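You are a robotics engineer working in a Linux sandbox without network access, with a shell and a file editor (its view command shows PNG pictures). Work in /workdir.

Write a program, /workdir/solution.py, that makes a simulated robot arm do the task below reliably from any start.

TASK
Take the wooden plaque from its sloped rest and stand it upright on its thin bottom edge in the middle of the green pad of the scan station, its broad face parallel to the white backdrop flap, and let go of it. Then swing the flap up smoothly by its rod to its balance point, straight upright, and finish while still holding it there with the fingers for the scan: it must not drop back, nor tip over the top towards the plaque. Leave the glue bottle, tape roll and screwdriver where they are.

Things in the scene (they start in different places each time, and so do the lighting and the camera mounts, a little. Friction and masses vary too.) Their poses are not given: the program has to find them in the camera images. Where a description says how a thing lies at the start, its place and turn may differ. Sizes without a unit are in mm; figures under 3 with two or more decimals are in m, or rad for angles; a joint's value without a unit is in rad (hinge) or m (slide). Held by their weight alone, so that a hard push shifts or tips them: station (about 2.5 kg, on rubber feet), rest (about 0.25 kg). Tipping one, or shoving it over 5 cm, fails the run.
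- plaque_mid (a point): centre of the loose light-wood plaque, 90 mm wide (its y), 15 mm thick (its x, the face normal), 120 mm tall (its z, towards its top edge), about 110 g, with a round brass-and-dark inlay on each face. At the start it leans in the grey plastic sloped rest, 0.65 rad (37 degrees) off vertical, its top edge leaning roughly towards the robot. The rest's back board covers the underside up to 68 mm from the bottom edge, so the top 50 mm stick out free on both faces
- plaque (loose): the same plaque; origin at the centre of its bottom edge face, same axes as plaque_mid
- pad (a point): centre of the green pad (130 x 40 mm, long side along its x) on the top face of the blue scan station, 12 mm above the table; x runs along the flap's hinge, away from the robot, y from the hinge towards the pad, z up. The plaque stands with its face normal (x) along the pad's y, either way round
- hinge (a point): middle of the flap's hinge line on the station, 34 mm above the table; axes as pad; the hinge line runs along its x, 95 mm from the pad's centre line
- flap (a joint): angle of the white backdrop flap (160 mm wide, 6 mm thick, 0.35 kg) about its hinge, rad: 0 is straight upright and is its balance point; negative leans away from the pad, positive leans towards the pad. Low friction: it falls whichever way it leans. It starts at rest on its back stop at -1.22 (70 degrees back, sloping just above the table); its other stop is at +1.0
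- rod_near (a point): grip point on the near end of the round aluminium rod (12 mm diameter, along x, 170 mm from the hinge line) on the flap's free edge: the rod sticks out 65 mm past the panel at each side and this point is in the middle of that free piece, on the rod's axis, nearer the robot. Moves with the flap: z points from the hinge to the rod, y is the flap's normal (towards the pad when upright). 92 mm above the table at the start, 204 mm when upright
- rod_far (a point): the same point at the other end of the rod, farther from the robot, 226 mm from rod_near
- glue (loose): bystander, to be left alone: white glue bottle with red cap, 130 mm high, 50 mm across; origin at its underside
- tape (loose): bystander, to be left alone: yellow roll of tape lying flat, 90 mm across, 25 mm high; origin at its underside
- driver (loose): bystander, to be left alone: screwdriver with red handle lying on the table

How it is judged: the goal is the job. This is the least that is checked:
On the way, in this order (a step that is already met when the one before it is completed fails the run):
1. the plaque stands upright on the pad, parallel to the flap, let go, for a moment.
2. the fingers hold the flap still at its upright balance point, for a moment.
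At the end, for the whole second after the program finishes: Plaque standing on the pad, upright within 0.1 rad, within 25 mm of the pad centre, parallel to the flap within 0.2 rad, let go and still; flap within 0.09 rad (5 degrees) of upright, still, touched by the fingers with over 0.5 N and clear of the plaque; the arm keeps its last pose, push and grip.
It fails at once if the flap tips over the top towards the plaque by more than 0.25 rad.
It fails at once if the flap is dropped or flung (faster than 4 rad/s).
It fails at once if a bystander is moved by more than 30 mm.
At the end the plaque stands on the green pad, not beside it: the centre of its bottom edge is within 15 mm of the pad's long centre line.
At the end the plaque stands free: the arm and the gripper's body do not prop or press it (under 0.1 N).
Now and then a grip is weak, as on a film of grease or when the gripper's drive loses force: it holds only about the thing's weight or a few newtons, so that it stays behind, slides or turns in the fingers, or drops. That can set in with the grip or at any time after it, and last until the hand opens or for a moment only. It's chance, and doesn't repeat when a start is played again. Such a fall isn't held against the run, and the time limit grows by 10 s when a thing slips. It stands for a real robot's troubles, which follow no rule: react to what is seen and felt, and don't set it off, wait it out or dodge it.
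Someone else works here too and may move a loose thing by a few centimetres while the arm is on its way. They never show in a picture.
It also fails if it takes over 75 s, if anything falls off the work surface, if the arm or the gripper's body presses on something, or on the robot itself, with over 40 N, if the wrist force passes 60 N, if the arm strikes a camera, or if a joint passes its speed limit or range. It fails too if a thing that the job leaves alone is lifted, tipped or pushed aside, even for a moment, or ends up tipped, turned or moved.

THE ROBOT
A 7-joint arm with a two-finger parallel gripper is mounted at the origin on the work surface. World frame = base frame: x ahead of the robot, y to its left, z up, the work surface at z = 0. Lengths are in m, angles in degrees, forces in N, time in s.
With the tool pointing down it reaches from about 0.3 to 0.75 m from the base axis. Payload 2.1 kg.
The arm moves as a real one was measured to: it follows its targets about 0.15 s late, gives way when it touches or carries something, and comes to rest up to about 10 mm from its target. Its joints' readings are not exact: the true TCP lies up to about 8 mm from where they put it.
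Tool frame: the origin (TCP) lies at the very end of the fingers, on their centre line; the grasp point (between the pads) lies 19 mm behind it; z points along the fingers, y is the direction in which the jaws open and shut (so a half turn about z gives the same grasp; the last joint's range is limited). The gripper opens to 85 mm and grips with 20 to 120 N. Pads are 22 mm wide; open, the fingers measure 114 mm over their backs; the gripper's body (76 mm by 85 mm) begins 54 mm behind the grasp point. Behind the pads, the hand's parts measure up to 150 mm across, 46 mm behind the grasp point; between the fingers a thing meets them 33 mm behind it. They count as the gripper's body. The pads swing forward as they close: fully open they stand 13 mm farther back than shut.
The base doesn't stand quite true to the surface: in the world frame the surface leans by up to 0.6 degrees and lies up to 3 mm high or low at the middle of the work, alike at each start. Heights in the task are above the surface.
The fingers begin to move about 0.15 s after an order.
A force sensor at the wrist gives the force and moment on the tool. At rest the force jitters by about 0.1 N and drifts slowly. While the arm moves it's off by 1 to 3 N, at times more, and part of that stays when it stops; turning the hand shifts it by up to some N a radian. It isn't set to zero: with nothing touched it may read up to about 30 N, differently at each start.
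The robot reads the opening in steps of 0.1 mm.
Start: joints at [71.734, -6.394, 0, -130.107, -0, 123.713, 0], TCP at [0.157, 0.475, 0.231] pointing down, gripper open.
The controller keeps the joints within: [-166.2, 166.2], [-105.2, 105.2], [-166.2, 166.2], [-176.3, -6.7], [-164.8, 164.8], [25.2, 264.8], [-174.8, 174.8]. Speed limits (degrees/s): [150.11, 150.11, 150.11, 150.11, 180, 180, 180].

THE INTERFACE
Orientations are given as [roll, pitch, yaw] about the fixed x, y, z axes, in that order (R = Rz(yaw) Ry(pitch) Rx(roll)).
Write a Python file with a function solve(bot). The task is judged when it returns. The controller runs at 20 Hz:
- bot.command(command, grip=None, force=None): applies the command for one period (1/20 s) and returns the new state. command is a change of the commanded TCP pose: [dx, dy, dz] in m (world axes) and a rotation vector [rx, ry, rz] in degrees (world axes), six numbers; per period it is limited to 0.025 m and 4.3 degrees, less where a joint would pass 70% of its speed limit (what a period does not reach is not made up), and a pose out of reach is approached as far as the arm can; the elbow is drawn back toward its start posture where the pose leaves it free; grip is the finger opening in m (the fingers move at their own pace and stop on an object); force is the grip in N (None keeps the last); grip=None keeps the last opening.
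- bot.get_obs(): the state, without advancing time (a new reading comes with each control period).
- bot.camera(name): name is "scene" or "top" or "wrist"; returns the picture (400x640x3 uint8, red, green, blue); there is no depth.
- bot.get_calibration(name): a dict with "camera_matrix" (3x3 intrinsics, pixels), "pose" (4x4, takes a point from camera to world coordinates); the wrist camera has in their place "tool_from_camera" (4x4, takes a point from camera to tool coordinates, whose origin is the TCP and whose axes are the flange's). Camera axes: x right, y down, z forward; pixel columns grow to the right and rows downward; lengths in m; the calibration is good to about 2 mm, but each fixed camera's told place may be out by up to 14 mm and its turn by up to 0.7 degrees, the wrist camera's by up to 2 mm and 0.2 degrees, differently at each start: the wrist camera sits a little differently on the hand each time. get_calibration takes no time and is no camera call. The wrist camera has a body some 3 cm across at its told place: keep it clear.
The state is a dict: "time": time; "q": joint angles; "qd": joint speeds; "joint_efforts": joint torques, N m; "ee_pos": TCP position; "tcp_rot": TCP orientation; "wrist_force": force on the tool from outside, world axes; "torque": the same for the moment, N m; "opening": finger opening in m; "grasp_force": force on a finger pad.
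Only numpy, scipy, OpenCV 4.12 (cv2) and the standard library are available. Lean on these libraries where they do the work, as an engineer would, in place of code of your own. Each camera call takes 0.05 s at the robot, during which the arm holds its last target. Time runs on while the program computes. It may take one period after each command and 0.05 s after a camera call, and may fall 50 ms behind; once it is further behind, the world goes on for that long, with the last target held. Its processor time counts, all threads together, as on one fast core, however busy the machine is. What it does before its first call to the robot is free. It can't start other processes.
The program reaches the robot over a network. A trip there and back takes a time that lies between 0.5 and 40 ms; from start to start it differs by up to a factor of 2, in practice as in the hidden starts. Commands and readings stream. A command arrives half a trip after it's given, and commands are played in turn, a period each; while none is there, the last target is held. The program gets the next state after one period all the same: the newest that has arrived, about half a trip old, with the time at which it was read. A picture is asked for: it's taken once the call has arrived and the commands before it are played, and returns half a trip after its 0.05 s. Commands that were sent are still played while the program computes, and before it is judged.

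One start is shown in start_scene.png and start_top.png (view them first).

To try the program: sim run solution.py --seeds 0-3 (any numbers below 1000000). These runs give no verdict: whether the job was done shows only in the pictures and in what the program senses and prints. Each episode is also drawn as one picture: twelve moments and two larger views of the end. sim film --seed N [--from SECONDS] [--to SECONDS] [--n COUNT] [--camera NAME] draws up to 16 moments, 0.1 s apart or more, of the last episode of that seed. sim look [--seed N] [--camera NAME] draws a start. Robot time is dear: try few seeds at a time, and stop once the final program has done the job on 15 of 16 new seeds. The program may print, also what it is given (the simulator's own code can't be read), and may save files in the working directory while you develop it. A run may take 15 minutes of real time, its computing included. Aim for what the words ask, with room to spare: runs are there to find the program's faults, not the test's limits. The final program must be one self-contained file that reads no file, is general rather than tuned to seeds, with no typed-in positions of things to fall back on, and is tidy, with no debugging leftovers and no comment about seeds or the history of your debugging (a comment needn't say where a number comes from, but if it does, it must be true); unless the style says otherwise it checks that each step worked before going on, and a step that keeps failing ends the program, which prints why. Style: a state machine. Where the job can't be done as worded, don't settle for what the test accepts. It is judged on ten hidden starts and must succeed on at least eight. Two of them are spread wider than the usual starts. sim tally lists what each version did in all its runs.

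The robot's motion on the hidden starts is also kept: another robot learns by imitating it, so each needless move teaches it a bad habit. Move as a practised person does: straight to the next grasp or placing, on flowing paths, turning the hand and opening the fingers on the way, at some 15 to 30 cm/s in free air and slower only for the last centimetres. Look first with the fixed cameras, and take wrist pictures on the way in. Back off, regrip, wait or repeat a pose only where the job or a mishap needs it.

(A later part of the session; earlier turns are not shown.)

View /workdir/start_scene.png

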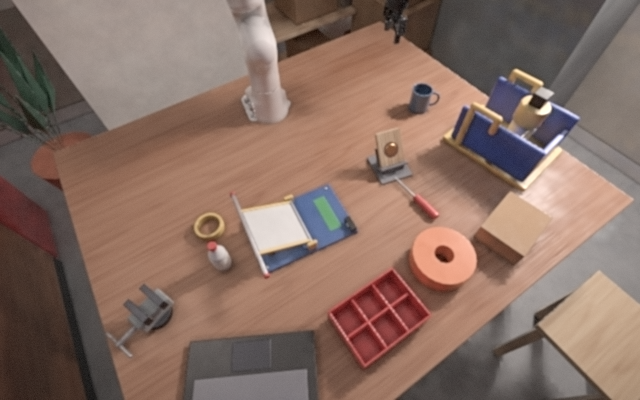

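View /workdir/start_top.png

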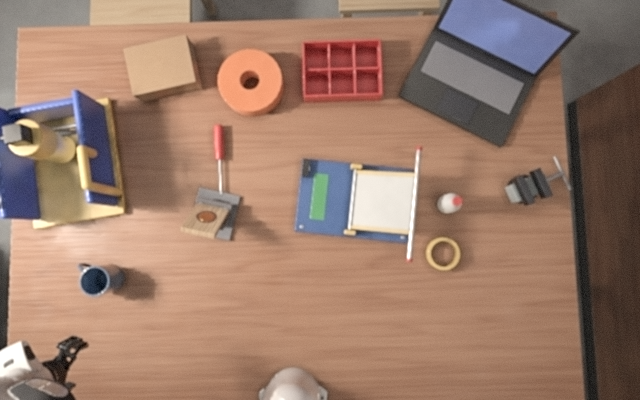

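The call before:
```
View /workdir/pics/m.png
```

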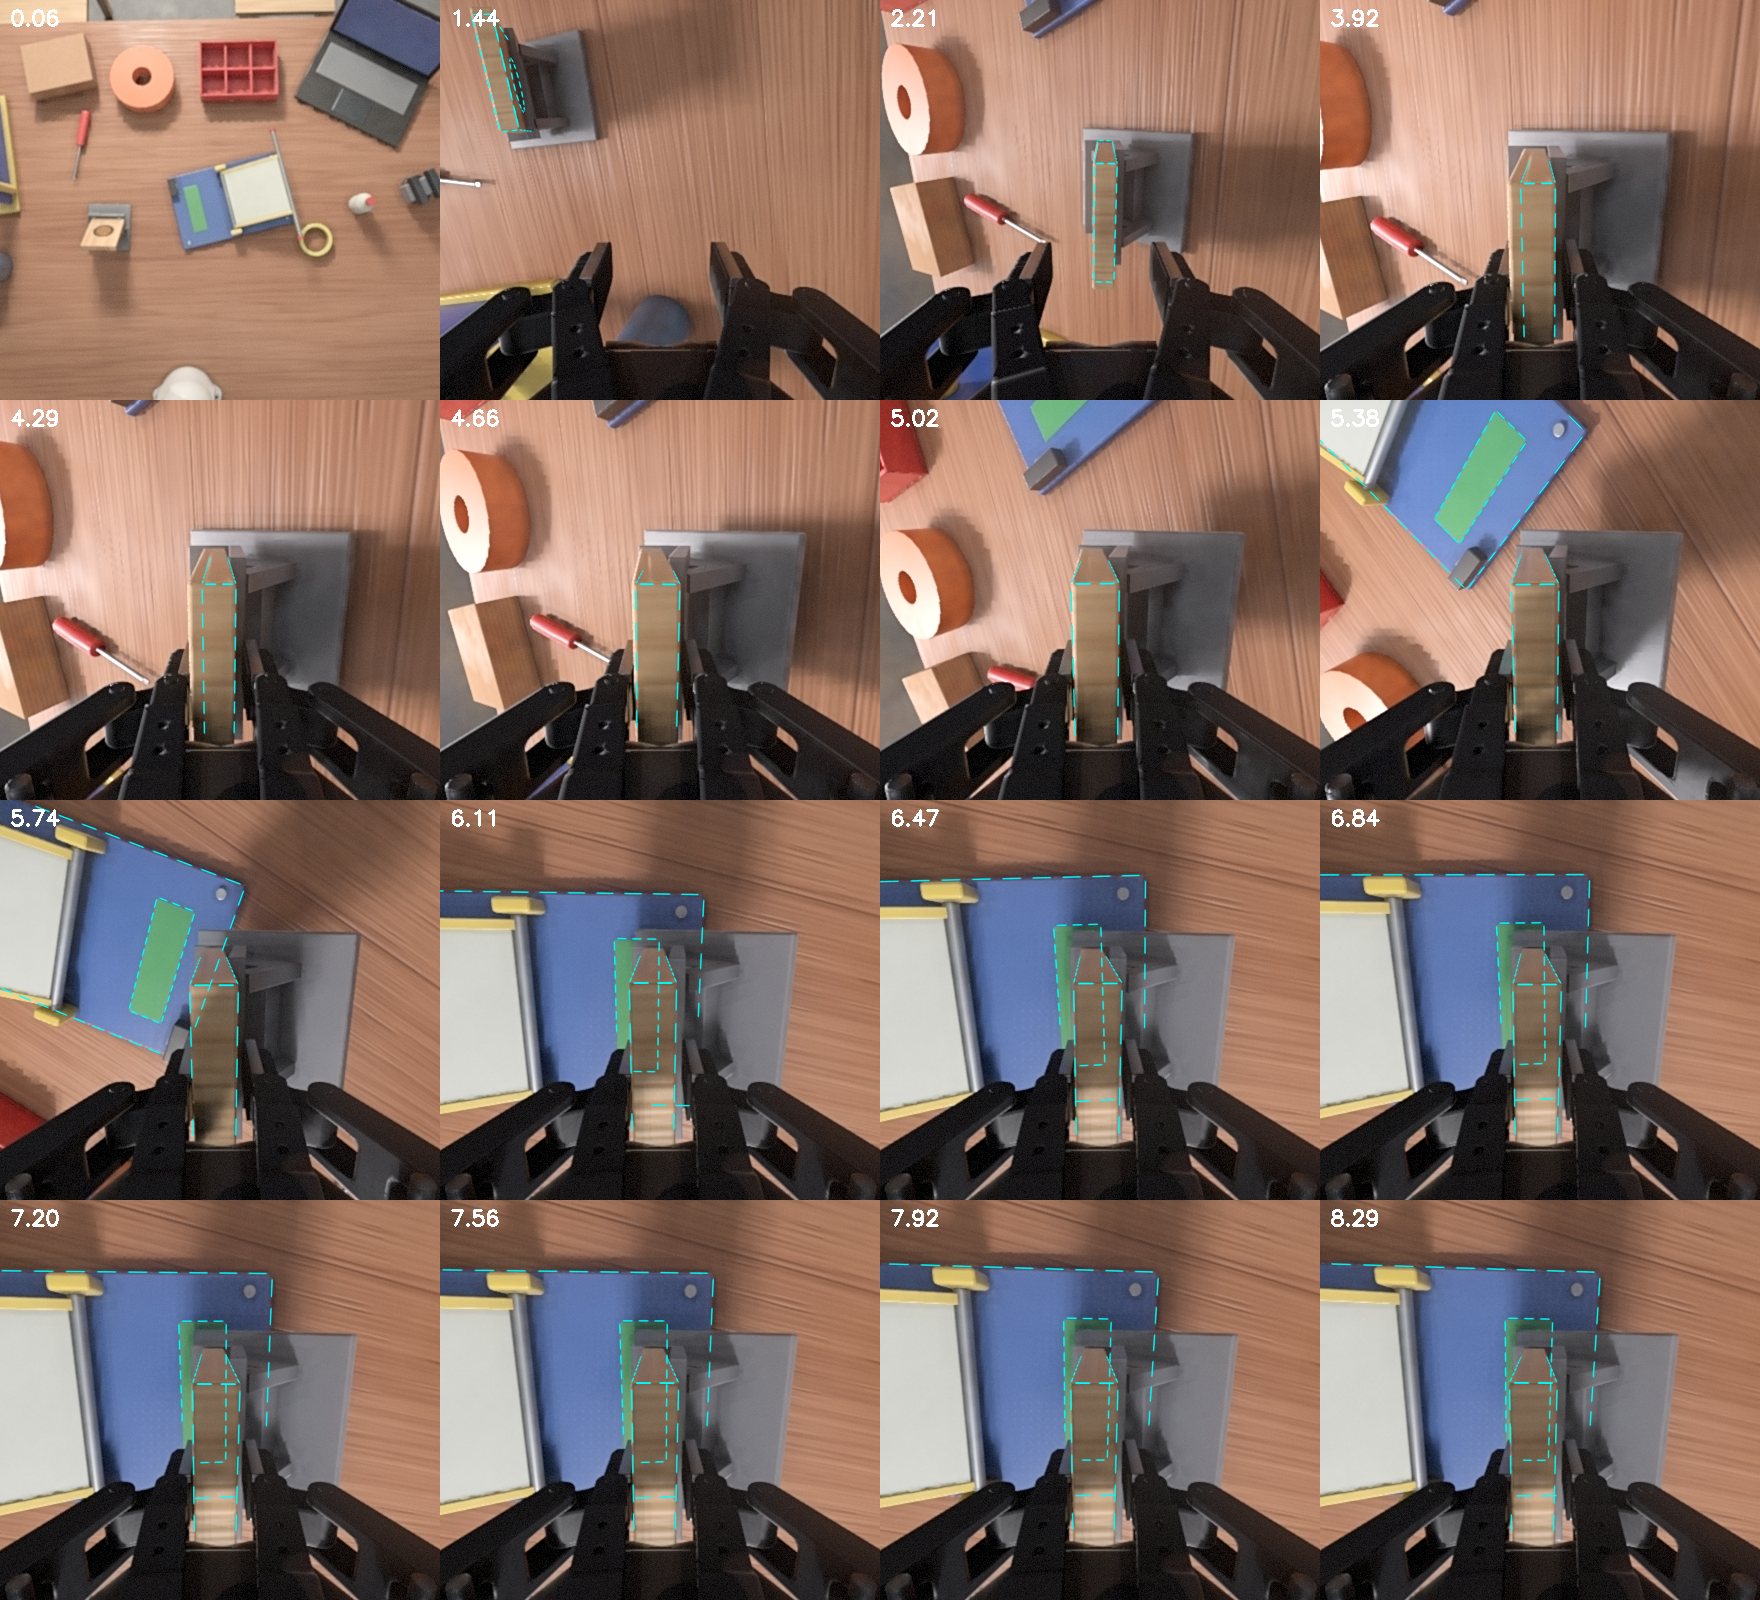

